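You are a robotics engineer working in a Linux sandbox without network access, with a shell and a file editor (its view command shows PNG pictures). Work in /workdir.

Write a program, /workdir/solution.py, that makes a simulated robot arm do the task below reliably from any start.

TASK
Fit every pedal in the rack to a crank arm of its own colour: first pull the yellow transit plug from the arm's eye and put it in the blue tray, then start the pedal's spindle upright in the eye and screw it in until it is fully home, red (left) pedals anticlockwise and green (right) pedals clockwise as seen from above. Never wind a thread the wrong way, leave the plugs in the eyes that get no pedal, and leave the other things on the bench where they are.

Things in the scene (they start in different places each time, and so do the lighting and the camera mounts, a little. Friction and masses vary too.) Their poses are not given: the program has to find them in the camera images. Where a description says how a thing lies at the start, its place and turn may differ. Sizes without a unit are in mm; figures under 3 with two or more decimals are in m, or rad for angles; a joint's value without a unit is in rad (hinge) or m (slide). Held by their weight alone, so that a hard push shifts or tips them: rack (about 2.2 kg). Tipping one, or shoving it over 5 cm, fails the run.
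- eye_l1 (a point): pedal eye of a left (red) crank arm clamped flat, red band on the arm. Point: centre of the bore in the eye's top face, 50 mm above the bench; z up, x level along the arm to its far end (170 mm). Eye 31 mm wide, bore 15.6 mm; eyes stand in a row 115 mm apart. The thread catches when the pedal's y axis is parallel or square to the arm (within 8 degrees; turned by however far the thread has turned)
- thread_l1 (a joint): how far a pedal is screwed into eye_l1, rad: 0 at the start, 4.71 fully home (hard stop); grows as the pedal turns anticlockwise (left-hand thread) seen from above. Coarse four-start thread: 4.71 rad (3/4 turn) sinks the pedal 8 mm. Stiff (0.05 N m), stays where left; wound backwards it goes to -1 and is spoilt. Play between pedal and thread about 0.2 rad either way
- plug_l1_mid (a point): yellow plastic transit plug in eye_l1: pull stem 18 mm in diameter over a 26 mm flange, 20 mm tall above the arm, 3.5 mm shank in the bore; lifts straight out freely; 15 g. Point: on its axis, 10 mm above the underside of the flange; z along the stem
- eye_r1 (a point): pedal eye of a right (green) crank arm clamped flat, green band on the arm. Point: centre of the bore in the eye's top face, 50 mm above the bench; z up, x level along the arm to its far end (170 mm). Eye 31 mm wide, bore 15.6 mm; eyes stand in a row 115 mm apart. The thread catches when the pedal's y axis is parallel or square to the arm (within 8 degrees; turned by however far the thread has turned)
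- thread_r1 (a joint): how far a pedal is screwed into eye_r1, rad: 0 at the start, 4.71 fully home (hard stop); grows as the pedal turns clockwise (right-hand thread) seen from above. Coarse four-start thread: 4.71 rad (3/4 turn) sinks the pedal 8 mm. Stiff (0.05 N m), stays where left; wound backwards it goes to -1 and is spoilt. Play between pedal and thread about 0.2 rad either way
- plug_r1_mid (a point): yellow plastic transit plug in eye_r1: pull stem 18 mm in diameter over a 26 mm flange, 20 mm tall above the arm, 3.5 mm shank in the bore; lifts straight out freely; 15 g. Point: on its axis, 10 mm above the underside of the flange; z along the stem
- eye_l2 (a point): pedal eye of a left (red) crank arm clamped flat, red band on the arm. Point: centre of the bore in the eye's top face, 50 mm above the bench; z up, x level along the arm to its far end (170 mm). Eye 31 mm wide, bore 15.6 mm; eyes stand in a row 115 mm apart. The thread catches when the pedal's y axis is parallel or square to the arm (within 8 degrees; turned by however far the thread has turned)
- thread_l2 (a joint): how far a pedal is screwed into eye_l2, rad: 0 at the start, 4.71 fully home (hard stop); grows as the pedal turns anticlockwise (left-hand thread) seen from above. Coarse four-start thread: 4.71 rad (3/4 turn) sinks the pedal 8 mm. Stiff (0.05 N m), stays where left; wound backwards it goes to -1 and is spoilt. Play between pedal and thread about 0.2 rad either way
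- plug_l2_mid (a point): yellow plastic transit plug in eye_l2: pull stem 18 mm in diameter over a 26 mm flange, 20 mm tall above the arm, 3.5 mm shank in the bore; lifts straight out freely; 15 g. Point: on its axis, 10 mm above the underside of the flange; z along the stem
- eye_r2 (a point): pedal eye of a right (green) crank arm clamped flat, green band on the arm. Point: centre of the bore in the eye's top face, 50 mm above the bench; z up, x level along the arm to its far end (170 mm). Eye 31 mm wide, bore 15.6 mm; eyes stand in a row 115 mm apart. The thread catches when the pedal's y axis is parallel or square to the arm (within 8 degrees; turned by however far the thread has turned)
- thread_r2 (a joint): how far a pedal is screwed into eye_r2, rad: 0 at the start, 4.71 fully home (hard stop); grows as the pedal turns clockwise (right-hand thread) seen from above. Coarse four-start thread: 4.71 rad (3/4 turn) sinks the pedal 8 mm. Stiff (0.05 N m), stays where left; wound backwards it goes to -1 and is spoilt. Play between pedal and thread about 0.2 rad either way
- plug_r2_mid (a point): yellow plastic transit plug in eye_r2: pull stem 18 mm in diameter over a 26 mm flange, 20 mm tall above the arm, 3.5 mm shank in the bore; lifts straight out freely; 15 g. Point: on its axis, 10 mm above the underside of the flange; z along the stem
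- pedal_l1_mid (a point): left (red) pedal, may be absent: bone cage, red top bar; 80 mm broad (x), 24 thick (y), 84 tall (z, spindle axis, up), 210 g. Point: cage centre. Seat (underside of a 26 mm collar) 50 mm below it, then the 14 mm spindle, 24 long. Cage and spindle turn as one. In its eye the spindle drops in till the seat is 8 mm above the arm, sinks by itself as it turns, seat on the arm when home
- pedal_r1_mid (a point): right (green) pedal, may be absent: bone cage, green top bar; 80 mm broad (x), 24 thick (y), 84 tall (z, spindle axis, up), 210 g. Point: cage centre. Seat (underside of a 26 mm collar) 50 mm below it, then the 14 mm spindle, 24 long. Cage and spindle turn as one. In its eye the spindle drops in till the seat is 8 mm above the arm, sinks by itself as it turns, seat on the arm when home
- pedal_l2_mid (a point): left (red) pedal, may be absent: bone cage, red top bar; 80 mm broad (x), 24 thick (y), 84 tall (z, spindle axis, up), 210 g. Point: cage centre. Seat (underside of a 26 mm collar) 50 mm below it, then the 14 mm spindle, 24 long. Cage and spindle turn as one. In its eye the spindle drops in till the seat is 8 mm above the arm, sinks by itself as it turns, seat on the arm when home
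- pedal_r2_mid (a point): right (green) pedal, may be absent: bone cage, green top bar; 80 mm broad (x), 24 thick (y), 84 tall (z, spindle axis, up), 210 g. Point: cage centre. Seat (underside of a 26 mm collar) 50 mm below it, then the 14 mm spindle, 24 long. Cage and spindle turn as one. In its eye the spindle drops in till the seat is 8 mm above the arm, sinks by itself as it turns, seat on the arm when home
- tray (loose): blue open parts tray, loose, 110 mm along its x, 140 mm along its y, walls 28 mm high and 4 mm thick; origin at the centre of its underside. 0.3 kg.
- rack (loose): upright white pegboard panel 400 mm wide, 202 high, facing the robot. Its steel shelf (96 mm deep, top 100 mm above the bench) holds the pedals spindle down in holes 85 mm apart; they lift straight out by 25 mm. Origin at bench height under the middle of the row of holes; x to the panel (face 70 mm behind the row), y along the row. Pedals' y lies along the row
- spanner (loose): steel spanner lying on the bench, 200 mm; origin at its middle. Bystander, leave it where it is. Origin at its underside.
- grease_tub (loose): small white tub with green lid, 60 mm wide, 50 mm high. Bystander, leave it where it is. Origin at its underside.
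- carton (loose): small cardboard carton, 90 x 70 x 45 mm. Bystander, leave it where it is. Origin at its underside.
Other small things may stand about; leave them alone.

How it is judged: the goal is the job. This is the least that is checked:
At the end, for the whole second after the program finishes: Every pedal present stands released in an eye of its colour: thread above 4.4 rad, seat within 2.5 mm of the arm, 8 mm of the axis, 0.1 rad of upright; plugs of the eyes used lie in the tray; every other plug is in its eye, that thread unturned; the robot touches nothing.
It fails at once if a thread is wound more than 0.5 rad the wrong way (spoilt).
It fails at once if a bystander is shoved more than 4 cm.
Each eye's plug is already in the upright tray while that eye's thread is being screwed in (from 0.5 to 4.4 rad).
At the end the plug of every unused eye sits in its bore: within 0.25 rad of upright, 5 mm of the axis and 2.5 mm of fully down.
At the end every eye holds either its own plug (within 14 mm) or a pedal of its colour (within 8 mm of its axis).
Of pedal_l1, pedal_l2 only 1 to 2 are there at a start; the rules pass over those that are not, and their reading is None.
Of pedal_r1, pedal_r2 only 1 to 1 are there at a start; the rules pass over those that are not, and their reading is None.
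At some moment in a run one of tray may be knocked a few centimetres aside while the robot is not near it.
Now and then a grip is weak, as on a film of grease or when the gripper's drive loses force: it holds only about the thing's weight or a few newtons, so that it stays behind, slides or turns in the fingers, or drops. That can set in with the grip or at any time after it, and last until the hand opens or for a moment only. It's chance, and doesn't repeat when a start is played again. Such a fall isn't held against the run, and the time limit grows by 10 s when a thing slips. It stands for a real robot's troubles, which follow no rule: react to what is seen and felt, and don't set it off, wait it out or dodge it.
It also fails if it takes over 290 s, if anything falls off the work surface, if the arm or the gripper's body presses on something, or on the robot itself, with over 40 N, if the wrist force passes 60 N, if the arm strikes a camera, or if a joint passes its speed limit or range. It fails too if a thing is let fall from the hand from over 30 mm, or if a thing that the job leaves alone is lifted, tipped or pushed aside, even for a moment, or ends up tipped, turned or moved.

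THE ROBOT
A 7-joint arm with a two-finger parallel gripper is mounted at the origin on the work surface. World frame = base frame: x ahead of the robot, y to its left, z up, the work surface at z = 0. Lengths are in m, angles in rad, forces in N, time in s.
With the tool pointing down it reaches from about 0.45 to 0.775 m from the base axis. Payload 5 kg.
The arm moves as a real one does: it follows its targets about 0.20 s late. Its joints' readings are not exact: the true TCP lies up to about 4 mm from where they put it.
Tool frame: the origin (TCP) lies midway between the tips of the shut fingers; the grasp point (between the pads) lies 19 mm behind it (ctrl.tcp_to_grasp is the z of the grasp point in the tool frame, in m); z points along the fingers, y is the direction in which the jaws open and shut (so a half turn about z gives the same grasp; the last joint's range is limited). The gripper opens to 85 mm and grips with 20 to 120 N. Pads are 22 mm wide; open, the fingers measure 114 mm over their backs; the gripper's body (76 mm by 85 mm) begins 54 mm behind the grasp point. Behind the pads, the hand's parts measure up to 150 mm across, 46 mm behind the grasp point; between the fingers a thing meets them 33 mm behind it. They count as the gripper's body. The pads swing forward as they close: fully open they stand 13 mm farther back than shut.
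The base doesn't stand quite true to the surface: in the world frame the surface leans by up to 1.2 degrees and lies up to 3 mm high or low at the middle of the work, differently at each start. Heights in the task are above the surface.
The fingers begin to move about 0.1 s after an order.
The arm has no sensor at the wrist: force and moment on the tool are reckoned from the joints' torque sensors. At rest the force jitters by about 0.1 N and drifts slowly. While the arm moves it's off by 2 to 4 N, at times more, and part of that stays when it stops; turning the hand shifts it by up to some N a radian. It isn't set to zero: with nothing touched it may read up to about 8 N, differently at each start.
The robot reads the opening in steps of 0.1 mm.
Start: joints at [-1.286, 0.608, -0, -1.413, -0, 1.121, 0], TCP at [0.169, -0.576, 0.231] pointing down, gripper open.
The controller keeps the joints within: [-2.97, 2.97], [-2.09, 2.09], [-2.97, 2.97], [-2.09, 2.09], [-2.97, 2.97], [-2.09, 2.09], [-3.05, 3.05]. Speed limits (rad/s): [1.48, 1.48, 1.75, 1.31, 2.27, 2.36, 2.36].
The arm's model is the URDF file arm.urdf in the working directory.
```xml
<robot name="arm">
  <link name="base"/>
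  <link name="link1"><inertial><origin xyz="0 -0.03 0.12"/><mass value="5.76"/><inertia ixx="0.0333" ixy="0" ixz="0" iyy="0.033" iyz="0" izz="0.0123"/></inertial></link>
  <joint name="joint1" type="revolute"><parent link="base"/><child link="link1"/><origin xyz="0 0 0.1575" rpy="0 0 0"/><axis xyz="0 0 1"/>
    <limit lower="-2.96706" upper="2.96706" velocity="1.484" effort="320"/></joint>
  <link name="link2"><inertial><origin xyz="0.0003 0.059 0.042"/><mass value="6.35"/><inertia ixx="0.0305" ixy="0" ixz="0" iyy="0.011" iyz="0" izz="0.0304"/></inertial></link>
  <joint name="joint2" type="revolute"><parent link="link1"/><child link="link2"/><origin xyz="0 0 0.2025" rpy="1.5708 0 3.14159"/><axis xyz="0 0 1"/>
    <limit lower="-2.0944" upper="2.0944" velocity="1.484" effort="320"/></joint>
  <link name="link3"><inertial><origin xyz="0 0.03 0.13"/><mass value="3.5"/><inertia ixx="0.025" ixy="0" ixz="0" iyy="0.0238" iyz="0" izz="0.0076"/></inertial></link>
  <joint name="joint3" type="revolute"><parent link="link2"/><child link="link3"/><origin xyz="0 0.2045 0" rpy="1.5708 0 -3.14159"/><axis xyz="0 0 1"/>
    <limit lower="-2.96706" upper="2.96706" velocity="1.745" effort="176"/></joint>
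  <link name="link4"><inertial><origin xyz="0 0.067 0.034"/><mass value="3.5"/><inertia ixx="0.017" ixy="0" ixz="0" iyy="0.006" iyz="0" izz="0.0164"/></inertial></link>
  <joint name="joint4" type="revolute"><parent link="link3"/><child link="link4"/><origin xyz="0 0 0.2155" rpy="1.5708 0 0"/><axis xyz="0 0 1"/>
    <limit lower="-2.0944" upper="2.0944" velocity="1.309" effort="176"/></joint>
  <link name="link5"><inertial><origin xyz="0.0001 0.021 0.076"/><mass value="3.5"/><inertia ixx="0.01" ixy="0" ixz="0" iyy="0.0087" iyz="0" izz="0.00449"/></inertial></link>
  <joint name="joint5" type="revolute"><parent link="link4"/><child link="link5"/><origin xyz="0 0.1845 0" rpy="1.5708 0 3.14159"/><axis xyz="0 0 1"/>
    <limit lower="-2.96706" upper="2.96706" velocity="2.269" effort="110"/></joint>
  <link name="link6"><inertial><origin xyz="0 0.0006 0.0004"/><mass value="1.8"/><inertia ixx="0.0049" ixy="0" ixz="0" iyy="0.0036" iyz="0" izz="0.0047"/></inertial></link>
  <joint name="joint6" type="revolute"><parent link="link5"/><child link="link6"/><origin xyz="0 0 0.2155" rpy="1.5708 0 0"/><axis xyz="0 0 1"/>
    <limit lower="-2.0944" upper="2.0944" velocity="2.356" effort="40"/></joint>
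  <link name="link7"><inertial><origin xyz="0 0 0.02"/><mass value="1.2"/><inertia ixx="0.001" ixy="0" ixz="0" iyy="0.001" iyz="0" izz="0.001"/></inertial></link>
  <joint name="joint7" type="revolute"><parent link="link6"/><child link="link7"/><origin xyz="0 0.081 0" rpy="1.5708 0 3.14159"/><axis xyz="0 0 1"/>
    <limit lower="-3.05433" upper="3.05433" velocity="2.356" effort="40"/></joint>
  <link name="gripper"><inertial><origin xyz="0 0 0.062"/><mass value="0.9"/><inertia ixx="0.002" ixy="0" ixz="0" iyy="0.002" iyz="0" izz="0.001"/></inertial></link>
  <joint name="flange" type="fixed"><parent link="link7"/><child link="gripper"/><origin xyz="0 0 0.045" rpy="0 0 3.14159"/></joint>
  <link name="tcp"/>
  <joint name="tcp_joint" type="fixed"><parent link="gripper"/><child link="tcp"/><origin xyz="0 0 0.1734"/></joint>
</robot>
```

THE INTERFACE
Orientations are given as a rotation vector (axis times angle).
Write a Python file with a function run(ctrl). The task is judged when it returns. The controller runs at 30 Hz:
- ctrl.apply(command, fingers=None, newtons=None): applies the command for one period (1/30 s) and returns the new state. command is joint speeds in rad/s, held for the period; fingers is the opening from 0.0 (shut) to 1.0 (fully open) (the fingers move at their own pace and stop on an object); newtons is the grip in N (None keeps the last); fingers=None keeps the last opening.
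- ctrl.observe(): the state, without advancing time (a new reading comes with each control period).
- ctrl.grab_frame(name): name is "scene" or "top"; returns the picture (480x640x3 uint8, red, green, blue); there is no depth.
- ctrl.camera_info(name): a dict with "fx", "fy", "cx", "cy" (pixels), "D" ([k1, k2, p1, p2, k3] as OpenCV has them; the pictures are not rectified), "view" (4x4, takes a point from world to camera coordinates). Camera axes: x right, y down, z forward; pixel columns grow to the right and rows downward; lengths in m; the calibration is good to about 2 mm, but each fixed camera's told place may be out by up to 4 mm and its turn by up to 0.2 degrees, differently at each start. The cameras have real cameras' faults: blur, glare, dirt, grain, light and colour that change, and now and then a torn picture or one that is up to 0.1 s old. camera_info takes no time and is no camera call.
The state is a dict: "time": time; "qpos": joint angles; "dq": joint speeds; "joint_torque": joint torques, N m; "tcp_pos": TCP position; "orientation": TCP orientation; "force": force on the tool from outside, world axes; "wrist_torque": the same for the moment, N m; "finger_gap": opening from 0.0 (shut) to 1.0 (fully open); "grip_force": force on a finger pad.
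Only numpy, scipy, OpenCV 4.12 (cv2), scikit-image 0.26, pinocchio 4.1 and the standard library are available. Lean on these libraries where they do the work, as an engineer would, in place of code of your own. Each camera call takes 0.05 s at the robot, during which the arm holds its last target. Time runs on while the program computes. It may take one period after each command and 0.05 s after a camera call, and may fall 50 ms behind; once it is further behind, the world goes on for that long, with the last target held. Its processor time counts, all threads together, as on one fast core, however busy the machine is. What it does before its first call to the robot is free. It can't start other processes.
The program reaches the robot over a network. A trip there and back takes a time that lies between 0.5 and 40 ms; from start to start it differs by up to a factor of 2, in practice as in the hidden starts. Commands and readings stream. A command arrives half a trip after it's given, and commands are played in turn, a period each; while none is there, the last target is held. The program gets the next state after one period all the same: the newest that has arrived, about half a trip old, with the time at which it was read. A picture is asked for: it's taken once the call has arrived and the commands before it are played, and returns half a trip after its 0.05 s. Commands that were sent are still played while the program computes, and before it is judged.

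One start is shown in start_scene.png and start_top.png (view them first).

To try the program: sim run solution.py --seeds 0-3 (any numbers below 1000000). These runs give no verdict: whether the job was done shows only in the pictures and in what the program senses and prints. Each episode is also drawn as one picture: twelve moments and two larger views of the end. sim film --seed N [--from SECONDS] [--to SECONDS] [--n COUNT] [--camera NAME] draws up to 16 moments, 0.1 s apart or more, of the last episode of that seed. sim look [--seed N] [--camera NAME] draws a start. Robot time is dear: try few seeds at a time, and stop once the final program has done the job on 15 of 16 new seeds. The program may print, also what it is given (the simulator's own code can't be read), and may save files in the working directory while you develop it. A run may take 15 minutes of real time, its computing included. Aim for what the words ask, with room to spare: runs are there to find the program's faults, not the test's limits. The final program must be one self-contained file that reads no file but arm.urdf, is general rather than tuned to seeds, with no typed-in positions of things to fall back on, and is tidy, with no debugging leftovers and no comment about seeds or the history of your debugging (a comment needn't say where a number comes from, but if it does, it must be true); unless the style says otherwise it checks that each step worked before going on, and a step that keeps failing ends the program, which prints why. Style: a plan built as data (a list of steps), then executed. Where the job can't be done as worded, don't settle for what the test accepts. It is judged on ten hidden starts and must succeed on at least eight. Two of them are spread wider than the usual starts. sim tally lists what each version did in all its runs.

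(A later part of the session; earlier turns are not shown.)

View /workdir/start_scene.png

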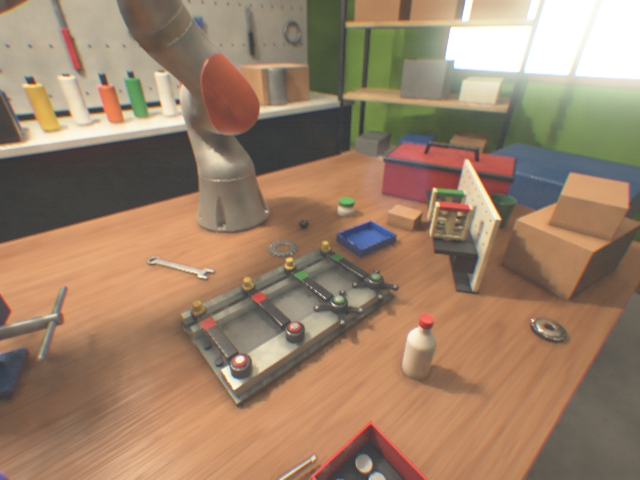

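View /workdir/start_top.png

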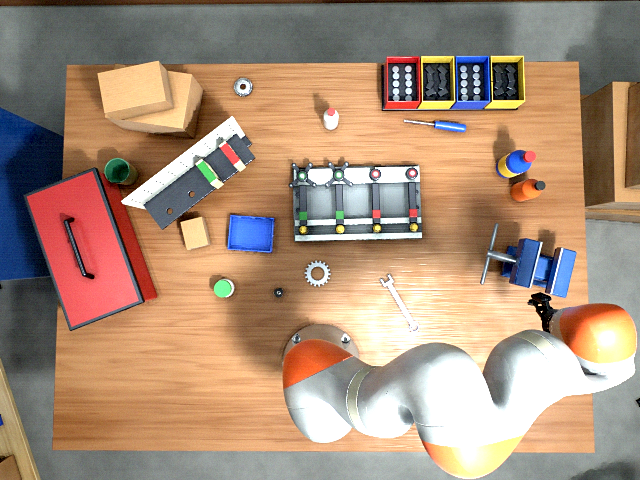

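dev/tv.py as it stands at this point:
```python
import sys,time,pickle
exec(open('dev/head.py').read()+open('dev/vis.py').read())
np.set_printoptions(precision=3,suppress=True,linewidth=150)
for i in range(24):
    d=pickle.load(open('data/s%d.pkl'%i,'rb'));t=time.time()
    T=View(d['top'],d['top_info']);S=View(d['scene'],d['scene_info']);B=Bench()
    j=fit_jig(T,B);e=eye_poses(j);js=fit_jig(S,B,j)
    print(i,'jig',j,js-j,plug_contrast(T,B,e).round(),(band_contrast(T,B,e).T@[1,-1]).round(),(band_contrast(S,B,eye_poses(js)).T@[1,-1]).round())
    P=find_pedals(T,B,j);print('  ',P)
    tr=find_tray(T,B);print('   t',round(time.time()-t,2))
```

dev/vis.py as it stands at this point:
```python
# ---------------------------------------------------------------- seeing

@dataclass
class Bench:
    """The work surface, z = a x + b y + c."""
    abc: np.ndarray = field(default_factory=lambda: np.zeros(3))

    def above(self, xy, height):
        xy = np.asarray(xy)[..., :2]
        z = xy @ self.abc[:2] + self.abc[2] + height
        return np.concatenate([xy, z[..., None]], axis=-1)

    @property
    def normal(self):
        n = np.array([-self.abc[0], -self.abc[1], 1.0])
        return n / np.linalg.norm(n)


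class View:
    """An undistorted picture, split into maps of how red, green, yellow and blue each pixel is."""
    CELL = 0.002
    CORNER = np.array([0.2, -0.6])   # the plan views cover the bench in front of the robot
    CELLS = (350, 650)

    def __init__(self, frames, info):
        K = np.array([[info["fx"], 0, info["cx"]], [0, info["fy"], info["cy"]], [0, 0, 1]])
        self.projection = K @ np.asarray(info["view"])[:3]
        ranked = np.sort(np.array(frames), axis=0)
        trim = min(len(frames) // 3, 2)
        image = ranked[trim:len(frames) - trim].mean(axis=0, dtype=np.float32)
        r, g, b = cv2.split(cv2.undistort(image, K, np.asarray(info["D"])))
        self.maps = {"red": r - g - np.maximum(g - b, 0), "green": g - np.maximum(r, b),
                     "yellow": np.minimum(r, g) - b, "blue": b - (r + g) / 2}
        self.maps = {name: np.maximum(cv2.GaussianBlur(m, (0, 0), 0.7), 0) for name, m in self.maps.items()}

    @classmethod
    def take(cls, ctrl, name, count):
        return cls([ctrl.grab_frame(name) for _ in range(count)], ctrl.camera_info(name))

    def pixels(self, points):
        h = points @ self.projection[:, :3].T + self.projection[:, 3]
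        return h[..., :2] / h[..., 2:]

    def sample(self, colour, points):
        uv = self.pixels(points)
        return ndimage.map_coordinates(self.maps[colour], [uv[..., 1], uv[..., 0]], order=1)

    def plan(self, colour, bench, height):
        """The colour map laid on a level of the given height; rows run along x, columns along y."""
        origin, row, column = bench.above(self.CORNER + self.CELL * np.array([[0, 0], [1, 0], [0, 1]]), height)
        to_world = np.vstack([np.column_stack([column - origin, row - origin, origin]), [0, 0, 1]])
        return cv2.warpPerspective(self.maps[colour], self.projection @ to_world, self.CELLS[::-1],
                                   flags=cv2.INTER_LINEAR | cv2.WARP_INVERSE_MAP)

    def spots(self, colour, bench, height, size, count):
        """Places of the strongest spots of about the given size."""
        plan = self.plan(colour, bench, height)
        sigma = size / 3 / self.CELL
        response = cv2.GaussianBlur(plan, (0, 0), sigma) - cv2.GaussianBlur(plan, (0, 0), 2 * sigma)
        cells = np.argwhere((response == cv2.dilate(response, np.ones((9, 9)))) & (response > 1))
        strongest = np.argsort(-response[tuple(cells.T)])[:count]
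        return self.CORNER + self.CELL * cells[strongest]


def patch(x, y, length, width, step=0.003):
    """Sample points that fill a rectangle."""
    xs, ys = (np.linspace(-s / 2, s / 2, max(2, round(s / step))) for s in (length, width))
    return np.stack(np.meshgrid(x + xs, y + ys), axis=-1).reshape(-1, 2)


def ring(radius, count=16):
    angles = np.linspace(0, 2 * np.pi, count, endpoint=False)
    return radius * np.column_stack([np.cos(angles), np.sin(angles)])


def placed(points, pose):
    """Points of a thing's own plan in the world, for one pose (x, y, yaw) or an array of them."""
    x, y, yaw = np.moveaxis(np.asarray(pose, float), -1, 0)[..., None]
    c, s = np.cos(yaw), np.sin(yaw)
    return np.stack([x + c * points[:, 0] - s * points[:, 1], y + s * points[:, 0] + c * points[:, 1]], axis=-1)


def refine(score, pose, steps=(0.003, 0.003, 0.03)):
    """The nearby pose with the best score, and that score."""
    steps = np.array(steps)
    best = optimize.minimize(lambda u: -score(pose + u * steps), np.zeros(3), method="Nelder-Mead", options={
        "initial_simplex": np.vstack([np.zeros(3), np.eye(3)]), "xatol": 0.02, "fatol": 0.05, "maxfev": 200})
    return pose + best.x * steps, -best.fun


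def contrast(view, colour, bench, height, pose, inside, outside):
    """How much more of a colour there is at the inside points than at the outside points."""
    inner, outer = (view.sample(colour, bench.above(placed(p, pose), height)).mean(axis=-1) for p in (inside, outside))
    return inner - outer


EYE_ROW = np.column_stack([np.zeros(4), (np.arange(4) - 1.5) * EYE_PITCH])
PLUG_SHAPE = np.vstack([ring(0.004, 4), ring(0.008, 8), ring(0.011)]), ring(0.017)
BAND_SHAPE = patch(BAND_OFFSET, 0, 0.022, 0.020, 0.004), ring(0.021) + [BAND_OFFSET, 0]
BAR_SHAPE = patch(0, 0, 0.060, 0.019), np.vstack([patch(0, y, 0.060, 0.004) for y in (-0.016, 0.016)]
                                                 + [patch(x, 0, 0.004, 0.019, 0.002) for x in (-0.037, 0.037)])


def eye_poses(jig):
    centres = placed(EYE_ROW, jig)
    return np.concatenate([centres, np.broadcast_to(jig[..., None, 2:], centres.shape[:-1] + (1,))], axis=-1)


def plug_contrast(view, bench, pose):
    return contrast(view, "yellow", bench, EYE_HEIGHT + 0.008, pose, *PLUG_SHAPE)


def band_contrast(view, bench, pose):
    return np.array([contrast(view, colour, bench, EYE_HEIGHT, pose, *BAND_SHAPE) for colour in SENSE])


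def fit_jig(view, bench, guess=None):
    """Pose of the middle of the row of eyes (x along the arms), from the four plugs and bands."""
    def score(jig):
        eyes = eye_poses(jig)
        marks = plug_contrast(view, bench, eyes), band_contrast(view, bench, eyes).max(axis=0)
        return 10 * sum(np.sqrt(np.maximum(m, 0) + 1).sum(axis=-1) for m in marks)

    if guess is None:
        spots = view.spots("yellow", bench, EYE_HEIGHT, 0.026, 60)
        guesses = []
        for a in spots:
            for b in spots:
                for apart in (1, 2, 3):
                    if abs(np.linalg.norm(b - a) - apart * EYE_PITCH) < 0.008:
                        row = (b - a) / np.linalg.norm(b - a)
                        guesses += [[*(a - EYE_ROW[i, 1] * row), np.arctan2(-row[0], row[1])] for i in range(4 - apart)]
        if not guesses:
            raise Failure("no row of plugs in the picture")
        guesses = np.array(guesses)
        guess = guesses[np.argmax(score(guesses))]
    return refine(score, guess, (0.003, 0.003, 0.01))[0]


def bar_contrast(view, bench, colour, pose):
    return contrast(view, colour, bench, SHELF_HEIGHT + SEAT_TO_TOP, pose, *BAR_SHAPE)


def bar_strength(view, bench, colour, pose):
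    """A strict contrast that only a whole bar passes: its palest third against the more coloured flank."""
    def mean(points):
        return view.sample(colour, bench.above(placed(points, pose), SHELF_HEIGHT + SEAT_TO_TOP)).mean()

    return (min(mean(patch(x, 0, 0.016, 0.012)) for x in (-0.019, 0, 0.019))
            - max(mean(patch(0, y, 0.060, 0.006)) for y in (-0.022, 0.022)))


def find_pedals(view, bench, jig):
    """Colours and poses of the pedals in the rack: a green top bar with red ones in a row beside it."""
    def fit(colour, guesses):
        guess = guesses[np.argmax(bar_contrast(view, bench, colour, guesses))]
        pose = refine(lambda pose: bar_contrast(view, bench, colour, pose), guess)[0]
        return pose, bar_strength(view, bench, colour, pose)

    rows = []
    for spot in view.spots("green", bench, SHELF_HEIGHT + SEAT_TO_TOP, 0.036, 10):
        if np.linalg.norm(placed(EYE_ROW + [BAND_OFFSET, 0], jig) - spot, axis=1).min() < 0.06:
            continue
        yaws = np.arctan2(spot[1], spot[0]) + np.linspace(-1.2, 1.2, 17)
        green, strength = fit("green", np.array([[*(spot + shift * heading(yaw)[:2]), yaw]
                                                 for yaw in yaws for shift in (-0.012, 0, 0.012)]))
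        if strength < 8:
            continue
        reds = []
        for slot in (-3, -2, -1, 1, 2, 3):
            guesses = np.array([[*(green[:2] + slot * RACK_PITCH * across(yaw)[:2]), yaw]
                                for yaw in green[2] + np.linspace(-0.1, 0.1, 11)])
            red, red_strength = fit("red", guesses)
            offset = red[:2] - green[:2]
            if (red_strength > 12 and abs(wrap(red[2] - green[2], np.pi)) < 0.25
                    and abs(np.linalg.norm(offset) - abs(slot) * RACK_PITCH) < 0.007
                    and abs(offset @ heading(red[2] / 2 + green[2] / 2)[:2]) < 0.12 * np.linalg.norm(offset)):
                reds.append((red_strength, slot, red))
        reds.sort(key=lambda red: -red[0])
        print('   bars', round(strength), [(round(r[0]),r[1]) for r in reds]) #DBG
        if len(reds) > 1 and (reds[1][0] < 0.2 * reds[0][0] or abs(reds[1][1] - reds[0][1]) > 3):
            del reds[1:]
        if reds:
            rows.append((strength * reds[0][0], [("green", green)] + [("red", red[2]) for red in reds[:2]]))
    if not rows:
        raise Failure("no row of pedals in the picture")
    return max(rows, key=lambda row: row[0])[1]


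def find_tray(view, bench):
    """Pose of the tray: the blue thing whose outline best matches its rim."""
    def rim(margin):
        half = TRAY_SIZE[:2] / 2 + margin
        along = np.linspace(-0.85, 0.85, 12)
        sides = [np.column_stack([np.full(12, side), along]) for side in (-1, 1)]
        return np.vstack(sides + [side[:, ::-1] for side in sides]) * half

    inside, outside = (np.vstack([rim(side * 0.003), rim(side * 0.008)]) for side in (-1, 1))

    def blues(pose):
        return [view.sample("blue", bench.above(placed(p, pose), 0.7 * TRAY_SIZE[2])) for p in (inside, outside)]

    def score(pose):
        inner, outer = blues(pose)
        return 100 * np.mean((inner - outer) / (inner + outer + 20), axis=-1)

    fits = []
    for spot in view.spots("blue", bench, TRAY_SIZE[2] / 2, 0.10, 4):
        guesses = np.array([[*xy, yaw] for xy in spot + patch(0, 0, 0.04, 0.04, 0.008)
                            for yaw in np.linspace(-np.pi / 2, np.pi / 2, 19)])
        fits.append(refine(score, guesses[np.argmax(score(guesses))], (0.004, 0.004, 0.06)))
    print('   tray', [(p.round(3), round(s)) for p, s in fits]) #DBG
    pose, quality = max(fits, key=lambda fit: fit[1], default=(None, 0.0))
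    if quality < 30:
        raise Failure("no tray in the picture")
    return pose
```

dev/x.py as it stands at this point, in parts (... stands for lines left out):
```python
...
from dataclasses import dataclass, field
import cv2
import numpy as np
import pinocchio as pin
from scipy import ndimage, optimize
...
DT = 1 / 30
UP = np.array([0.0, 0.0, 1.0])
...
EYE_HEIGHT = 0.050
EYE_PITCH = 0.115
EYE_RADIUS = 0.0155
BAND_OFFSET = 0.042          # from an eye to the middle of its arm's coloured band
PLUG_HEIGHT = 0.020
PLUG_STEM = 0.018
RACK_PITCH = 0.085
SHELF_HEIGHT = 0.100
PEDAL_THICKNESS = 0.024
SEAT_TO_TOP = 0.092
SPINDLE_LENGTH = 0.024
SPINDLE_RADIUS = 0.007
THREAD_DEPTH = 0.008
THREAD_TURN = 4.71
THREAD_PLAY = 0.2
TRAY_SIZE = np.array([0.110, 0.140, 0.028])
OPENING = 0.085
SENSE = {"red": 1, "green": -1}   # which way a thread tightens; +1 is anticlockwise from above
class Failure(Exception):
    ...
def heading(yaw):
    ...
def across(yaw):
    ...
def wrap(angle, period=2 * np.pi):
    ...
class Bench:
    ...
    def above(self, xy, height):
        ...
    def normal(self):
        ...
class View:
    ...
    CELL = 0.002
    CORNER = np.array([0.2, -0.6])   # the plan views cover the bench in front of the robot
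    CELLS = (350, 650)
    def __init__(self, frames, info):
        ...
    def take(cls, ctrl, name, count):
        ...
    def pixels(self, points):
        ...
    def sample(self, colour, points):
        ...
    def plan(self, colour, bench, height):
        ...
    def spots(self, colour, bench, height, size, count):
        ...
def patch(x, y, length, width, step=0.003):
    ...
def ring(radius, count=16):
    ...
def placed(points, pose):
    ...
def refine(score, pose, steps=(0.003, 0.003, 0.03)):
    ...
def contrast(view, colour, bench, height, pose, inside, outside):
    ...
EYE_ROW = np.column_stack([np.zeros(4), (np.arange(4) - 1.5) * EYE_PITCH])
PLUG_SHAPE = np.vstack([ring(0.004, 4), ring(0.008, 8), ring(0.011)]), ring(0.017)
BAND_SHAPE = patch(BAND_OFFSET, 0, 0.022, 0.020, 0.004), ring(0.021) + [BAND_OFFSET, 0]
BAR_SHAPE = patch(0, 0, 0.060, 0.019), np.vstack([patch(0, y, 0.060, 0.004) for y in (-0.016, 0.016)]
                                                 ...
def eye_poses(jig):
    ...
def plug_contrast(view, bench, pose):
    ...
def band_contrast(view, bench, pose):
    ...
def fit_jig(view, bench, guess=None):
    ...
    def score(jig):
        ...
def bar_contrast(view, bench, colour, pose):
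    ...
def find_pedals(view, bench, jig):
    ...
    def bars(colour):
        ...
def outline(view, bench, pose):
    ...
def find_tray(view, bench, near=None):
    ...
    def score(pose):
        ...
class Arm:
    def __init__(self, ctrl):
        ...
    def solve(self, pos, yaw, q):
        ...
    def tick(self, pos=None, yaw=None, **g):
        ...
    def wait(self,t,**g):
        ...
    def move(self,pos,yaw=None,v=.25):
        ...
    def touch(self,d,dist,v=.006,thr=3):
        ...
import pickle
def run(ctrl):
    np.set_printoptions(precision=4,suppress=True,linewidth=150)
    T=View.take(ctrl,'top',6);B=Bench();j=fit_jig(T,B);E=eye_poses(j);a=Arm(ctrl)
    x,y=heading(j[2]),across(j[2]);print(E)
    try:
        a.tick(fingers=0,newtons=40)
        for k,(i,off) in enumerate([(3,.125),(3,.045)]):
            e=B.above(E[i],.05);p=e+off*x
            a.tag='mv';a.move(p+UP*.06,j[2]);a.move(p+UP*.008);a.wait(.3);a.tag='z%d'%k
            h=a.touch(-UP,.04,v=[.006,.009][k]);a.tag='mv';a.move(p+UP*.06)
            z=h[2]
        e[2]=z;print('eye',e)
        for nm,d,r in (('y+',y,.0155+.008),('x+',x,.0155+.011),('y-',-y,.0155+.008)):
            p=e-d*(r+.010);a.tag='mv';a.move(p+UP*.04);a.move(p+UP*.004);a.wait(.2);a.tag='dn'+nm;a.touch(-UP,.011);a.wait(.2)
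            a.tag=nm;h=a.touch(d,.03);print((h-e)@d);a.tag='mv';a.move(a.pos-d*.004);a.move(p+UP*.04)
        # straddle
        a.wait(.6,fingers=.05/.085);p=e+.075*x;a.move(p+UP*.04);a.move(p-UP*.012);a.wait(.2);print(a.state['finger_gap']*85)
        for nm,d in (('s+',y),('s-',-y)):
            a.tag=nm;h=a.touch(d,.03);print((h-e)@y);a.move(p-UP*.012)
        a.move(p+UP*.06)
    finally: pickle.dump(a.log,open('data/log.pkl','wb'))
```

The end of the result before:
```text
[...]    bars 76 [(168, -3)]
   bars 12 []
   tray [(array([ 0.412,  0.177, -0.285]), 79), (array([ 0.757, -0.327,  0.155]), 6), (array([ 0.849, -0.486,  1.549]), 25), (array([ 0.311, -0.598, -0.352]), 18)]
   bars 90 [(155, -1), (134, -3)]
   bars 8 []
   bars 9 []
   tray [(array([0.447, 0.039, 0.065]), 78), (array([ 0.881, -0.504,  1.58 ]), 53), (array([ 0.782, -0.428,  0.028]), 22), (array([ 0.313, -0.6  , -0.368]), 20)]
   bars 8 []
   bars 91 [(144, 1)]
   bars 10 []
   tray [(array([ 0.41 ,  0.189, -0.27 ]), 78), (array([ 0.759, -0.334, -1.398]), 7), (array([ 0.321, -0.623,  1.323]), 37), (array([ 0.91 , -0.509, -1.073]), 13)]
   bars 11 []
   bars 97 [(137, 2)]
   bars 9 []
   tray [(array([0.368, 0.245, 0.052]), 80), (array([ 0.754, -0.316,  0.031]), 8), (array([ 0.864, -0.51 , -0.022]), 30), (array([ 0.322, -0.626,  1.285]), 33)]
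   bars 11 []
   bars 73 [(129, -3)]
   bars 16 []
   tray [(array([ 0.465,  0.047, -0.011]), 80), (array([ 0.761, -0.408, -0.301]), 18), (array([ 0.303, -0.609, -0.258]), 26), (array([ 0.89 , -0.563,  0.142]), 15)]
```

```bash
cd /workdir; python3 - <<'E'
s=open('dev/vis.py').read()
s=s.replace('''    return (min(mean(patch(x, 0, 0.016, 0.012)) for x in (-0.019, 0, 0.019))
            - max(mean(patch(0, y, 0.060, 0.006)) for y in (-0.022, 0.022)))''','''    borders = [patch(0, y, 0.060, 0.006) for y in (-0.022, 0.022)] + [patch(x, 0, 0.006, 0.012) for x in (-0.04, 0.04)]
    return min(mean(patch(x, 0, 0.016, 0.012)) for x in (-0.019, 0, 0.019)) - max(map(mean, borders))''').replace("its palest third against the more coloured flank","its palest third against its most coloured border").replace('quality < 30','quality < 58')
open('dev/vis.py','w').write(s)
E
python3 dev/tv.py | grep 'bars.*(' | tr '\n' ' '
cat > dev/arm.py <<'E'
# ---------------------------------------------------------------- moving and feeling

class Dropped(Failure):
    """The thing in the fingers is gone."""


def deadband(value, width):
    return np.sign(value) * np.maximum(np.abs(value) - width, 0)


def tip_retreat(gap):
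    """How far the finger tips stand behind the TCP at a given opening."""
    return 0.013 * (gap / OPENING) ** 2.7


class Arm:
    """Streams tool targets: a position, a yaw about the tool's axis, and that axis (from the tips towards the wrist)."""
    FREE = [0, 1, 3, 4, 5, 6]     # joint 3 stays at zero
    LIMITS = np.array([2.95, 2.08, 2.95, 2.08, 2.95, 2.08, 3.03])
    SPEEDS = 0.7 * np.array([1.48, 1.48, 1.75, 1.31, 2.27, 2.36, 2.36])

    def __init__(self, ctrl):
        self.ctrl = ctrl
        self.model = pin.buildModelFromUrdf("arm.urdf")
        self.data = self.model.createData()
        self.frame = self.model.getFrameId("tcp")
        self.state = ctrl.observe()
        self.q = np.array(self.state["qpos"])
        self.pos = np.array(self.state["tcp_pos"])
        self.yaw = self.q[0] - self.q[6]
        self.axis = UP
        self.opening, self.newtons = OPENING, 40.0
        self.held = None          # width of the thing that should be in the fingers
        self.log = []; self.tag = '' #DBG

    @property
    def tcp(self):
        return np.array(self.state["tcp_pos"])

    @property
    def force(self):
        return np.array(self.state["force"])

    @property
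    def gap(self):
        return self.state["finger_gap"] * OPENING

    def solve(self, pos, yaw, axis, q):
        """Joint angles for a tool pose, starting from q; None if it is out of reach."""
        y = np.cross(heading(yaw), axis)
        y /= np.linalg.norm(y)
        rotation = np.column_stack([np.cross(axis, y), y, -axis])
        q = q.copy()
        q[0] = np.arctan2(pos[1], pos[0])
        q[6] = q[0] - yaw
        for _ in range(30):
            jacobian = pin.computeFrameJacobian(self.model, self.data, q, self.frame, pin.LOCAL_WORLD_ALIGNED)
            now = pin.updateFramePlacement(self.model, self.data, self.frame)
            error = np.r_[pos - now.translation, pin.log3(rotation @ now.rotation.T)]
            if np.abs(error).max() < 1e-6:
                return q if np.all(np.abs(q) < self.LIMITS) else None
            q[self.FREE] += np.clip(np.linalg.solve(jacobian[:, self.FREE], error), -0.4, 0.4)
        return None

    def step(self, pos=None, yaw=None, axis=None):
        """One control period towards a target."""
        target = [old if new is None else new for old, new in zip((self.pos, self.yaw, self.axis), (pos, yaw, axis))]
        q = self.solve(*target, self.q)
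        if q is None:
            raise Failure(f"the place {np.round(target[0], 3)} is out of reach")
        self.pos, self.yaw, self.axis = target
        speeds = np.clip((q - self.q) / DT, -1.2 * self.SPEEDS, 1.2 * self.SPEEDS)
        self.q = self.q + speeds * DT
        self.state = self.ctrl.apply(speeds, fingers=self.opening / OPENING, newtons=self.newtons)
        self.log.append((self.tag, self.pos.copy(), self.yaw, self.q, self.state)) #DBG
        if self.held and self.gap < self.held / 2:
            self.held = None
            raise Dropped("the fingers lost their hold")

    def wait(self, seconds):
        for _ in range(round(seconds / DT)):
            self.step()

    def follow(self, path, speed):
        """Run smoothly along path(s) -> (pos, yaw, axis) for s from 0 to 1, stopping at a collision."""
        poses = [path(s) for s in np.linspace(0, 1, 9)]
        joints = [self.q]
        for pose in poses[1:]:
            joints.append(self.solve(*pose, joints[-1]))
            if joints[-1] is None:
                raise Failure(f"the place {np.round(pose[0], 3)} is out of reach")
        length = np.linalg.norm(np.diff([pose[0] for pose in poses], axis=0), axis=1).sum()
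        cruise = max(length / speed, 8 * np.max(np.abs(np.diff(joints, axis=0)) / self.SPEEDS))
        ramp = min(0.45, 0.12 + 0.8 * np.sqrt(length) + 0.3 * abs(poses[-1][1] - self.yaw))
        t = (np.arange(int((max(cruise, ramp) + ramp) / DT) + 1) + 0.5) * DT
        rate = np.sin(np.pi / 2 * np.minimum(np.minimum(t, t[::-1]) / ramp, 1)) ** 2
        before = self.force
        for s in np.cumsum(rate) / rate.sum():
            self.step(*path(s))
            if np.linalg.norm(self.force - before) > 22:
                self.step(self.tcp + 0.002 * (self.force - before) / 22)
                self.wait(0.3)
                raise Failure("the tool ran into something")

    def move(self, pos, yaw=None, speed=0.15):
        """Go in a straight line."""
        start, start_yaw = self.pos, self.yaw
        turn = 0 if yaw is None else yaw - start_yaw
        self.follow(lambda s: (start + s * (pos - start), start_yaw + s * turn, self.axis), speed)

    def swing(self, pos, yaw, axis, speed=0.45):
        """Go on an arc round the base."""
        start, end = (np.r_[np.hypot(*p[:2]), np.arctan2(p[1], p[0]), p[2], y, a]
                      for p, y, a in ((self.pos, self.yaw, self.axis), (pos, yaw, axis)))

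        def path(s):
            radius, azimuth, z, turn, *lean = start + s * (end - start)
            return radius * heading(azimuth) + z * UP, turn, np.array(lean) / np.linalg.norm(lean)

        self.follow(path, speed)

    def rise(self, z, speed=0.2):
        if z > self.pos[2]:
            self.move(self.pos + self.axis * (z - self.pos[2]) / self.axis[2], speed=speed)

    def touch(self, direction, travel, speed=0.006):
        """Creep until something is felt and back off 1 mm; returns the TCP at contact, or None."""
        self.wait(0.2)
        start, pushes = self.pos, []
        steps = int(travel / speed / DT) + 1
        for i in range(steps + 5):
            self.step(start + direction * travel * min((i + 1) / steps, 1))
            pushes.append(-self.force @ direction)
            if i < 10:     # the reading shifts as the joints start to turn
                felt = pushes[-1] - pushes[0] > 7
            else:
                felt = pushes[-1] - np.median(pushes[max(6, i - 15):i - 2]) > 2.5
            if felt or (not self.held and self.state["grip_force"] > 0.8):
                contact = self.tcp
                print('     touch', self.tag, np.round(direction, 1), round(1e3 * (contact - start) @ direction, 1), np.round(pushes[-6:], 1)) #DBG
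                self.step(self.pos - direction * ((self.pos - contact) @ direction + 0.001))
                self.wait(0.1)
                return contact
        return None

    def open(self, opening):
        self.held, self.opening = None, opening
        for _ in range(45):
            self.step()
            if abs(self.gap - opening) < 0.002:
                break

    def grip(self, width, newtons):
        """Close slowly on a thing, giving way sideways if one pad meets it first."""
        self.opening, self.newtons = width + 0.010, 20.0
        self.wait(0.3)
        rest, side = self.force, across(self.yaw)
        for opening in np.linspace(width + 0.010, width - 0.004, 24):
            self.opening = opening
            self.step(self.pos + side * 0.002 * DT * deadband((self.force - rest) @ side, 1.5))
        self.opening, self.newtons = 0.0, newtons
        for _ in range(12):
            self.step(self.pos + side * 0.002 * DT * deadband((self.force - rest) @ side, 1.5))
        print('     grip', round(self.gap * 1e3, 1), round(self.state["grip_force"]), np.round(self.force - rest, 1)) #DBG
        if abs(self.gap - width) > 0.004:
            raise Failure(f"the fingers closed to {self.gap * 1000:.0f} mm, not {width * 1000:.0f} mm")
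        self.held = width


def nearest_yaw(yaw, pos, period=np.pi):
    """The equivalent yaw that leaves the last joint nearest the middle of its range."""
    azimuth = np.arctan2(pos[1], pos[0])
    return azimuth + wrap(yaw - azimuth, period)


E
cat > dev/job.py <<'E'
# ---------------------------------------------------------------- the steps

PEDAL_DEPTH = 0.042          # how far down a pedal the finger tips reach
PLUG_GRIP_HEIGHT = 0.006     # finger tips above the arm when holding a plug
TIP_BELOW_TCP = SEAT_TO_TOP + SPINDLE_LENGTH - PEDAL_DEPTH


@dataclass
class Job:
    """One pedal and the eye it goes into."""
    colour: str
    pedal: int
    eye: int
    centre: np.ndarray = None     # of the eye, as felt
    turned: float = 0.0           # by the hand since the spindle went in


class Cell:
    """What is known about the scene, and the steps that act on it."""

    def __init__(self, ctrl):
        self.ctrl = ctrl
        self.arm = Arm(ctrl)
        self.bench = Bench()
        self.shifts = {}          # per eye: felt place minus seen place
        self.plugs_in_tray = []

    def look(self):
        self.top, scene = View.take(self.ctrl, "top", 9), View.take(self.ctrl, "scene", 5)
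        self.jig = fit_jig(self.top, self.bench)
        bands = (band_contrast(self.top, self.bench, eye_poses(self.jig))
                 + band_contrast(scene, self.bench, eye_poses(fit_jig(scene, self.bench, self.jig))))
        order = np.argsort(bands[1] - bands[0])
        self.eyes = {"red": order[:2], "green": order[2:]}
        if np.any(np.sign(bands[1] - bands[0])[order] != [-1, -1, 1, 1]):
            raise Failure("the arms' bands do not show as two red and two green")
        self.pedals = find_pedals(self.top, self.bench, self.jig)

    def jobs(self):
        """Pair the pedals with eyes, taking first the eyes that lie best within reach."""
        radius = np.linalg.norm(eye_poses(self.jig)[:, :2], axis=1)
        free = {colour: sorted(eyes, key=lambda i: abs(radius[i] - 0.55)) for colour, eyes in self.eyes.items()}
        return sorted((Job(colour, i, free[colour].pop(0)) for i, (colour, _) in enumerate(self.pedals)),
                      key=lambda job: job.eye)

    def felt(self, seen, height):
        """A place seen by the top camera, corrected by what was felt at the nearest eye."""
        eyes = eye_poses(self.jig)[:, :2]
        nearest = min(self.shifts, key=lambda i: np.linalg.norm(eyes[i] - seen[:2]), default=None)
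        return self.bench.above(seen[:2] + self.shifts.get(nearest, 0.0), height)

    def travel(self, pos, yaw, height, axis=None):
        """Go to the point at a given height on the tool's axis through pos, never lower on the way."""
        axis = self.bench.normal if axis is None else axis
        self.arm.rise(self.bench.above(self.arm.pos, height)[2])
        self.arm.swing(pos + axis * (self.bench.above(pos, height)[2] - pos[2]) / axis[2], yaw, axis)

    def level(self):
        """Feel the tops of the outer crank arms for the lie of the bench."""
        arm, eyes, along = self.arm, eye_poses(self.jig), heading(self.jig[2])
        arm.opening, touches = 0.0, []
        for eye, reach in ((0, 0.045), (3, 0.045), (3, 0.120)):
            spot = self.bench.above(eyes[eye, :2] + reach * along[:2], EYE_HEIGHT)
            if touches:
                spot[2] = touches[-1][2] + 0.002 + 0.025 * np.linalg.norm(spot[:2] - touches[-1][:2])
            else:
                spot[2] += 0.016
            self.travel(spot, nearest_yaw(self.jig[2], spot), EYE_HEIGHT + 0.04)
            arm.move(spot, speed=0.1)
            contact = arm.touch(-UP, 0.034)
            if contact is None:
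                raise Failure("no crank arm where one was seen")
            touches.append(contact)
        touches = np.array(touches)
        bench = Bench(np.linalg.solve(np.c_[touches[:, :2], np.ones(3)], touches[:, 2] - EYE_HEIGHT))
        print('     bench', bench.abc.round(4)) #DBG
        if np.linalg.norm(bench.abc[:2]) > 0.04:
            raise Failure("the crank arms do not feel level")
        self.bench = bench
        self.jig = fit_jig(self.top, bench, self.jig)
        self.pedals = [(colour, refine(lambda p: bar_contrast(self.top, bench, colour, p), pose)[0])
                       for colour, pose in self.pedals]

    def feel_eye(self, job):
        """Straddle the eye and touch its rim with the inside of the pads: from both sides, then aslant."""
        arm, up = self.arm, self.bench.normal
        seen = eye_poses(self.jig)[job.eye]
        centre = self.felt(seen, EYE_HEIGHT)
        doubt = 0.005 if self.shifts else 0.014
        gap = 2 * (EYE_RADIUS + doubt)
        yaw, side = nearest_yaw(self.jig[2], centre), across(self.jig[2])

        def feel(direction, start, travel):
            arm.move(start, speed=0.05)
            contact = arm.touch(direction, travel, 0.007)
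            if contact is None:
                raise Failure("the eye is not where it was seen")
            return contact - (arm.gap / 2) * direction

        arm.opening = gap
        self.travel(centre, yaw, EYE_HEIGHT + 0.045)
        arm.move(centre + 0.002 * up, speed=0.08)
        if arm.touch(-up, 0.009 + tip_retreat(gap), 0.010) is not None:
            raise Failure("a finger came down on the eye")
        depth = arm.pos - centre
        first = feel(side, arm.pos, 2 * doubt)
        second = feel(-side, arm.pos + side * ((first - arm.pos) @ side + 2 * EYE_RADIUS - gap / 2 + 0.003), 0.008)
        radius = (second - first) @ side / 2
        centre = centre + side * ((first + second) / 2 - centre) @ side[:, None] if False else centre + side * (((first + second) / 2 - centre) @ side)
        if abs(radius - EYE_RADIUS) > 0.002:
            raise Failure(f"the eye feels {2000 * radius:.0f} mm wide")

        wide, slant = 0.070, across(self.jig[2] - np.pi / 4)
        depth = -up * (0.007 + tip_retreat(wide))
        arm.open(wide)
        start = centre + depth + slant * (wide / 2 - radius - 0.8 * doubt)
        arm.move(start, yaw - np.pi / 4, speed=0.05)
        third = feel(slant, start, 1.6 * doubt)
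        centre = centre + heading(self.jig[2]) * ((third - centre) @ slant + radius) * np.sqrt(2)
        job.centre = self.bench.above(centre, EYE_HEIGHT)
        self.shifts[job.eye] = job.centre[:2] - seen[:2]
        print('     eye', job.eye, job.centre.round(4), 'shift', (self.shifts[job.eye] * 1e3).round(1), 'radius', round(radius * 1e3, 2)) #DBG
        arm.move(job.centre + (PLUG_GRIP_HEIGHT + 0.002) * up)

    def pull_plug(self, job):
        arm, up = self.arm, self.bench.normal
        arm.open(0.040)
        arm.move(job.centre + PLUG_GRIP_HEIGHT * up, speed=0.08)
        arm.grip(PLUG_STEM, 40)
        arm.move(arm.pos + 0.008 * up, speed=0.03)
        arm.rise(job.centre[2] + 0.07)

    def tray_spot(self, tray):
        """The place, yaw and tool axis for setting a plug down, well clear of walls, plugs and rack."""
        row = np.mean([pose for _, pose in self.pedals], axis=0)
        yaw = nearest_yaw(tray[2] if abs(wrap(tray[2] - row[2], np.pi)) < np.pi / 4 else tray[2] + np.pi / 2, tray)
        pedals = np.array([self.felt(pose, 0) for _, pose in self.pedals])
        options = []
        for local in patch(0, 0, 0.052, 0.060, 0.013):
            spot = self.felt(placed(local[None], tray)[0], 0.004 + 0.0035 + PLUG_GRIP_HEIGHT)
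            apart = min((np.linalg.norm(local - other) for other in self.plugs_in_tray), default=1.0)
            outward = heading(np.arctan2(spot[1], spot[0]))
            for lean in (0.0, 0.07, 0.14, 0.21, 0.28):
                axis = self.bench.normal * np.cos(lean) + outward * np.sin(lean)
                axis /= np.linalg.norm(axis)
                joints = [self.arm.solve(spot + axis * h, yaw, axis, self.arm.q) for h in (0.0, 0.04, 0.12)]
                if any(q is None or abs(q[3]) > 2.06 for q in joints):
                    continue
                shelf = -(spot + 0.10 * axis - pedals[0]) @ heading(row[2]) - 0.026 - 0.045
                wrist = np.linalg.norm((spot + 0.19 * axis - 0.04 * -heading(row[2]) - pedals)[:, :2], axis=1).min() - 0.065
                merit = (3 * min(shelf, wrist, 0.015) + 1.5 * min(apart, 0.045) - 0.03 * lean
                         - 0.3 * np.linalg.norm(local))
                options.append((merit, local, spot, axis, shelf, wrist))
                break
        if not options:
            raise Failure("the tray is out of reach")
        _, local, spot, axis, shelf, wrist = max(options, key=lambda option: option[0])
        print('     spot', local, axis.round(2), round(shelf, 3), round(wrist, 3)) #DBG
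        return local, spot, yaw, axis

    def tray_blob(self, tray):
        """Which pixels round the tray are blue in the scene camera."""
        view = View.take(self.ctrl, "scene", 3)
        u, v = view.pixels(self.bench.above(tray, 0.0)).astype(int)
        blue = view.maps["blue"][max(v - 60, 0):v + 60, max(u - 70, 0):u + 70]
        return blue > max(10, 0.25 * np.percentile(blue, 98))

    def bin_plug(self, job):
        """Set the plug down in the tray, looking again if the tray moved while the hand was on its way."""
        arm, height = self.arm, EYE_HEIGHT + 0.07
        for attempt in range(2):
            tray = find_tray(self.top, self.bench) if attempt == 0 and not hasattr(self, 'tray') else self.tray
            azimuth = np.arctan2(tray[1], tray[0]) - 0.75
            if np.arctan2(arm.pos[1], arm.pos[0]) > azimuth:
                aside = 0.52 * heading(azimuth)
                self.travel(aside, arm.yaw, height)
            arm.wait(0.2)
            before = self.tray_blob(tray)
            self.tray = find_tray(View.take(self.ctrl, "top", 3), self.bench)
            local, spot, yaw, axis = self.tray_spot(self.tray)
            self.travel(spot, yaw, height, axis)
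            arm.wait(0.1)
            after = self.tray_blob(tray)
            print('     iou', (before & after).sum() / (before | after).sum()) #DBG
            if (before & after).sum() > 0.8 * (before | after).sum():
                break
        arm.move(spot + 0.028 * axis, speed=0.12)
        contact = arm.touch(-axis, 0.026, 0.012)
        arm.open(0.030)
        self.plugs_in_tray.append(local)
        arm.rise(spot[2] + 0.11)

    def pick_pedal(self, job):
        arm, up = self.arm, self.bench.normal
        pose = self.pedals[job.pedal][1]
        top = self.felt(pose, SHELF_HEIGHT + SEAT_TO_TOP)
        row = np.mean([p[2] for _, p in self.pedals])
        arm.opening = 0.048
        clear = SHELF_HEIGHT + SEAT_TO_TOP + 0.03
        arm.rise(self.bench.above(arm.pos, clear)[2])
        self.travel(top, nearest_yaw(row, top), clear)
        arm.move(top - PEDAL_DEPTH * up, speed=0.08)
        before = arm.pos
        arm.grip(PEDAL_THICKNESS, 100)
        print('     gave', ((arm.pos - before) * 1e3).round(1)) #DBG
        arm.move(arm.pos + 0.030 * up, speed=0.04)
        arm.rise(top[2] + TIP_BELOW_TCP + 0.02)

    def start_spindle(self, job):
        """Find where the spindle is by touching the eye's rim with it, then lower it into the bore."""
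        arm, up = self.arm, self.bench.normal
        over = job.centre + TIP_BELOW_TCP * up
        azimuth = np.arctan2(over[1], over[0])
        yaw = nearest_yaw(self.jig[2] + np.pi / 2, heading(azimuth)) 
        yaw = azimuth - SENSE[job.colour] * (2.9 - np.pi / 2) + wrap(yaw - azimuth + SENSE[job.colour] * (2.9 - np.pi / 2), np.pi)
        along, side = heading(self.jig[2]), across(self.jig[2])
        reach = EYE_RADIUS + SPINDLE_RADIUS
        self.travel(over - side * (reach + 0.008), yaw, SHELF_HEIGHT + SEAT_TO_TOP + TIP_BELOW_TCP + 0.02)
        contacts = []
        for direction, doubt in ((side, 0.008), (along, 0.004), (-side, 0.004)):
            start = over - direction * (reach + doubt)
            arm.move(start + 0.008 * up, speed=0.2)
            arm.move(start - 0.008 * up, speed=0.03)
            contact = arm.touch(direction, 2 * doubt, 0.005)
            if contact is None:
                raise Failure("the spindle missed the eye's rim")
            contacts.append((contact - over) @ direction + reach)
            if len(contacts) == 1:
                over = over + side * contacts[0]
            arm.move(arm.pos - 0.002 * direction + 0.016 * up)
        print('     spindle', (np.array(contacts) * 1e3).round(2)) #DBG
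        bias = contacts[2] / 2
        over = over - side * bias + along * (contacts[1] - bias)
        arm.move(over + 0.005 * up)
        contact = arm.touch(-up, 0.026, 0.006)
        print('     depth', None if contact is None else (over - contact) @ up) #DBG
        if contact is None or (over - contact) @ up < 0.012:
            raise Failure("the spindle did not enter the bore")
        job.turned = 0.0

    def screw_home(self, job):
        arm, up, sense = self.arm, self.bench.normal, SENSE[job.colour]
        pitch = THREAD_DEPTH / THREAD_TURN
        while True:
            room = 2.98 + sense * arm.q[6]
            stroke = min(room, 3.6) if job.turned + room < 5.5 else room
            arm.wait(0.3)
            rest, rest_torque = arm.force, arm.state["wrist_torque"] @ up
            offset = arm.pos - job.centre
            offset -= up * (offset @ up)
            hub, yaw0, turned0, rate = arm.pos - offset - 0.0005 * up, arm.yaw, job.turned, 0.0
            torques = []
            print('     offset', (offset * 1e3).round(1), 'room', round(room, 2)) #DBG
            while job.turned - turned0 < stroke:
                rate = min(rate + 2 * DT, 0.9 if job.turned < 4.4 else 0.25, 0.15 + 2 * (stroke - job.turned + turned0))
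                job.turned += rate * DT
                angle = sense * (job.turned - turned0)
                hub = hub - up * pitch * rate * DT * (THREAD_PLAY < job.turned < THREAD_TURN + THREAD_PLAY)
                hub = hub + np.array([0.001, 0.001, 0.0004]) * DT * deadband(arm.force - rest, 5.0)
                arm.step(hub + pin.exp3(up * angle) @ offset, yaw0 + angle)
                torques.append(-sense * (arm.state["wrist_torque"] @ up))
                if len(torques) > 10 and torques[-1] - np.median(torques[-25:]) > 0.5 or job.turned > 5.6:
                    lead = sense * (arm.q[6] - arm.state["qpos"][6])
                    print('     stop', job.turned, lead, np.round(torques[-8:], 2)) #DBG
                    arm.step(yaw=arm.yaw + sense * (lead - 0.03))
                    arm.wait(0.3)
                    z = arm.pos
                    arm.move(arm.pos + 0.0005 * up)
                    c = arm.touch(-up, 0.005, 0.003)
                    print('     seat', None if c is None else (c - job.centre) @ up - (SEAT_TO_TOP - PEDAL_DEPTH)) #DBG
                    arm.open(0.048)
                    arm.rise(arm.pos[2] + PEDAL_DEPTH + 0.02)
                    return
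            arm.wait(0.2)
            arm.open(0.048)
            arm.move(hub + (PEDAL_DEPTH + 0.010) * up)
            arm.move(arm.pos, arm.yaw - sense * np.pi)
            arm.move(hub + 0.0005 * up, speed=0.1)
            arm.grip(PEDAL_THICKNESS, 100)


def run(ctrl):
    import pickle, time
    cell = Cell(ctrl)
    try:
        cell.look()
        jobs = cell.jobs()
        plan = [("level",)] + [(n, j) for j in jobs for n in ("feel_eye", "pull_plug", "bin_plug")] + [(n, j) for j in jobs for n in ("pick_pedal", "start_spindle", "screw_home")]
        for name, *args in plan:
            cell.arm.tag = name
            print(round(cell.arm.state["time"], 1), name)
            getattr(cell, name)(*args)
    except Failure as e:
        print("FAIL", e)
    finally:
        pickle.dump(cell.arm.log, open('data/log.pkl', 'wb'))
E
cat dev/head.py dev/vis.py dev/arm.py dev/job.py > dev/x.py; sim run dev/x.py --seeds 1
```

```text
   bars 108 [(108, 1)]    bars 97 [(151, 2)]    bars 100 [(158, -1), (113, 2)]    bars 55 [(84, -2), (44, 1)]    bars 97 [(156, 1)]    bars 96 [(121, 1), (99, 3)]    bars 90 [(174, 1)]    bars 92 [(122, 2), (112, 1)]    bars 71 [(135, -2)]    bars 29 [(77, -3), (43, -1)]    bars 109 [(142, -1)]    bars 43 [(53, 1)]    bars 97 [(122, -2), (120, -1)]    bars 67 [(117, -1)]    bars 95 [(127, -1)]    bars 88 [(139, 1), (121, -1)]    bars 106 [(157, 3)]    bars 112 [(144, -1), (137, 1)]    bars 77 [(91, 1), (90, 2)]    bars 76 [(168, -3)]    bars 88 [(152, -1), (133, -3)]    bars 91 [(138, 1)]    bars 96 [(137, 2)]    bars 73 [(129, -3)] seed 1: ran (76.98 s, 0.65 s of it while the program computed)
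  peaks (forces smoothed over 0.04 s; joint_speed as a share of its limit): {'wrist_N': 14.61, 'joint_speed': 0.62}
  printed:
       bars 97 [(151, 2)]
    0.0 level
         touch level [-0. -0. -1.] 19.9 [1.  1.2 1.2 1.2 1.2 9.2]
         touch level [-0. -0. -1.] 10.6 [0.3 0.7 0.7 0.8 0.8 2.2]
         touch level [-0. -0. -1.] 5.2 [-0.8 -0.6 -0.7 -0.7 -0.8  2.7]
         bench [-0.0173 -0.0009  0.0052]
    15.1 feel_eye
         touch feel_eye [-0.1  1.   0. ] 7.9 [4.2 4.1 4.  4.1 4.3 5.6]
         touch feel_eye [ 0.1 -1.  -0. ] 4.6 [1.7 2.2 2.3 2.6 2.2 4. ]
         touch feel_eye [0.7 0.8 0. ] 14.1 [1.6 1.5 1.5 1.7 1.8 3.9]
         eye 1 [ 0.4951 -0.3103  0.0469] shift [ 4.3 -6.7] radius 14.72
    27.7 pull_plug
         grip 16.1 39 [-1.1  0.7  4.6]
    30.9 bin_plug
       tray [(array([0.427, 0.137, 0.205]), 79), (array([ 0.875, -0.483, -1.612]), 54), (array([ 0.316, -0.631,  1.114]), 33), (array([ 0.751, -0.319, -1.428]), 11)]
       tray [(array([0.427, 0.137, 0.205]), 78), (array([ 0.312, -0.632,  1.565]), 37), (array([ 0.746, -0.317, -1.526]), 8), (array([ 0.875, -0.484,  1.531]), 52)]
         spot [-0.00866667  0.        ] [0.02 0.   1.  ] 0.151 0.13
         iou 0.9870036101083033
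    38.0 feel_eye
         touch feel_eye [-0.1  1.   0. ] 6.1 [0.7 0.7 0.6 0.8 0.6 3.8]
         touch feel_eye [ 0.1 -1.  -0. ] 4.7 [1.5 1.2 0.8 1.1 1.1 5.7]
         touch feel_eye [0.7 0.8 0. ] 3.9 [2.9 2.9 2.9 3.3 3.1 6.5]
         eye 2 [ 0.4872 -0.1953  0.0469] shift [ 3.8 -6.5] radius 14.64
    48.0 pull_plug
         grip 16.1 39 [-1.2 -0.   6.5]
    51.2 bin_plug
       tray [(array([0.399, 0.101, 0.201]), 78), (array([ 0.312, -0.632,  1.565]), 37), (array([ 0.747, -0.317, -1.53 ]), 8), (array([ 0.875, -0.484, -1.58 ]), 49)]
         spot [ 0.026 -0.03 ] [0.02 0.   1.  ] 0.181 0.15
         iou 0.9720475192173306
    58.4 pick_pedal
         grip 22.9 98 [-0.4  0.3  3.3]
         gave [0. 0. 0.]
    65.3 start_spindle
         touch start_spindle [-0.1  1.   0. ] 9.6 [5.7 5.8 5.9 7.1 7.8 8.7]
    FAIL the spindle missed the eye's rim
seed 1 drawn, picture: /workdir/pics/film_29_1.png
1 run
```

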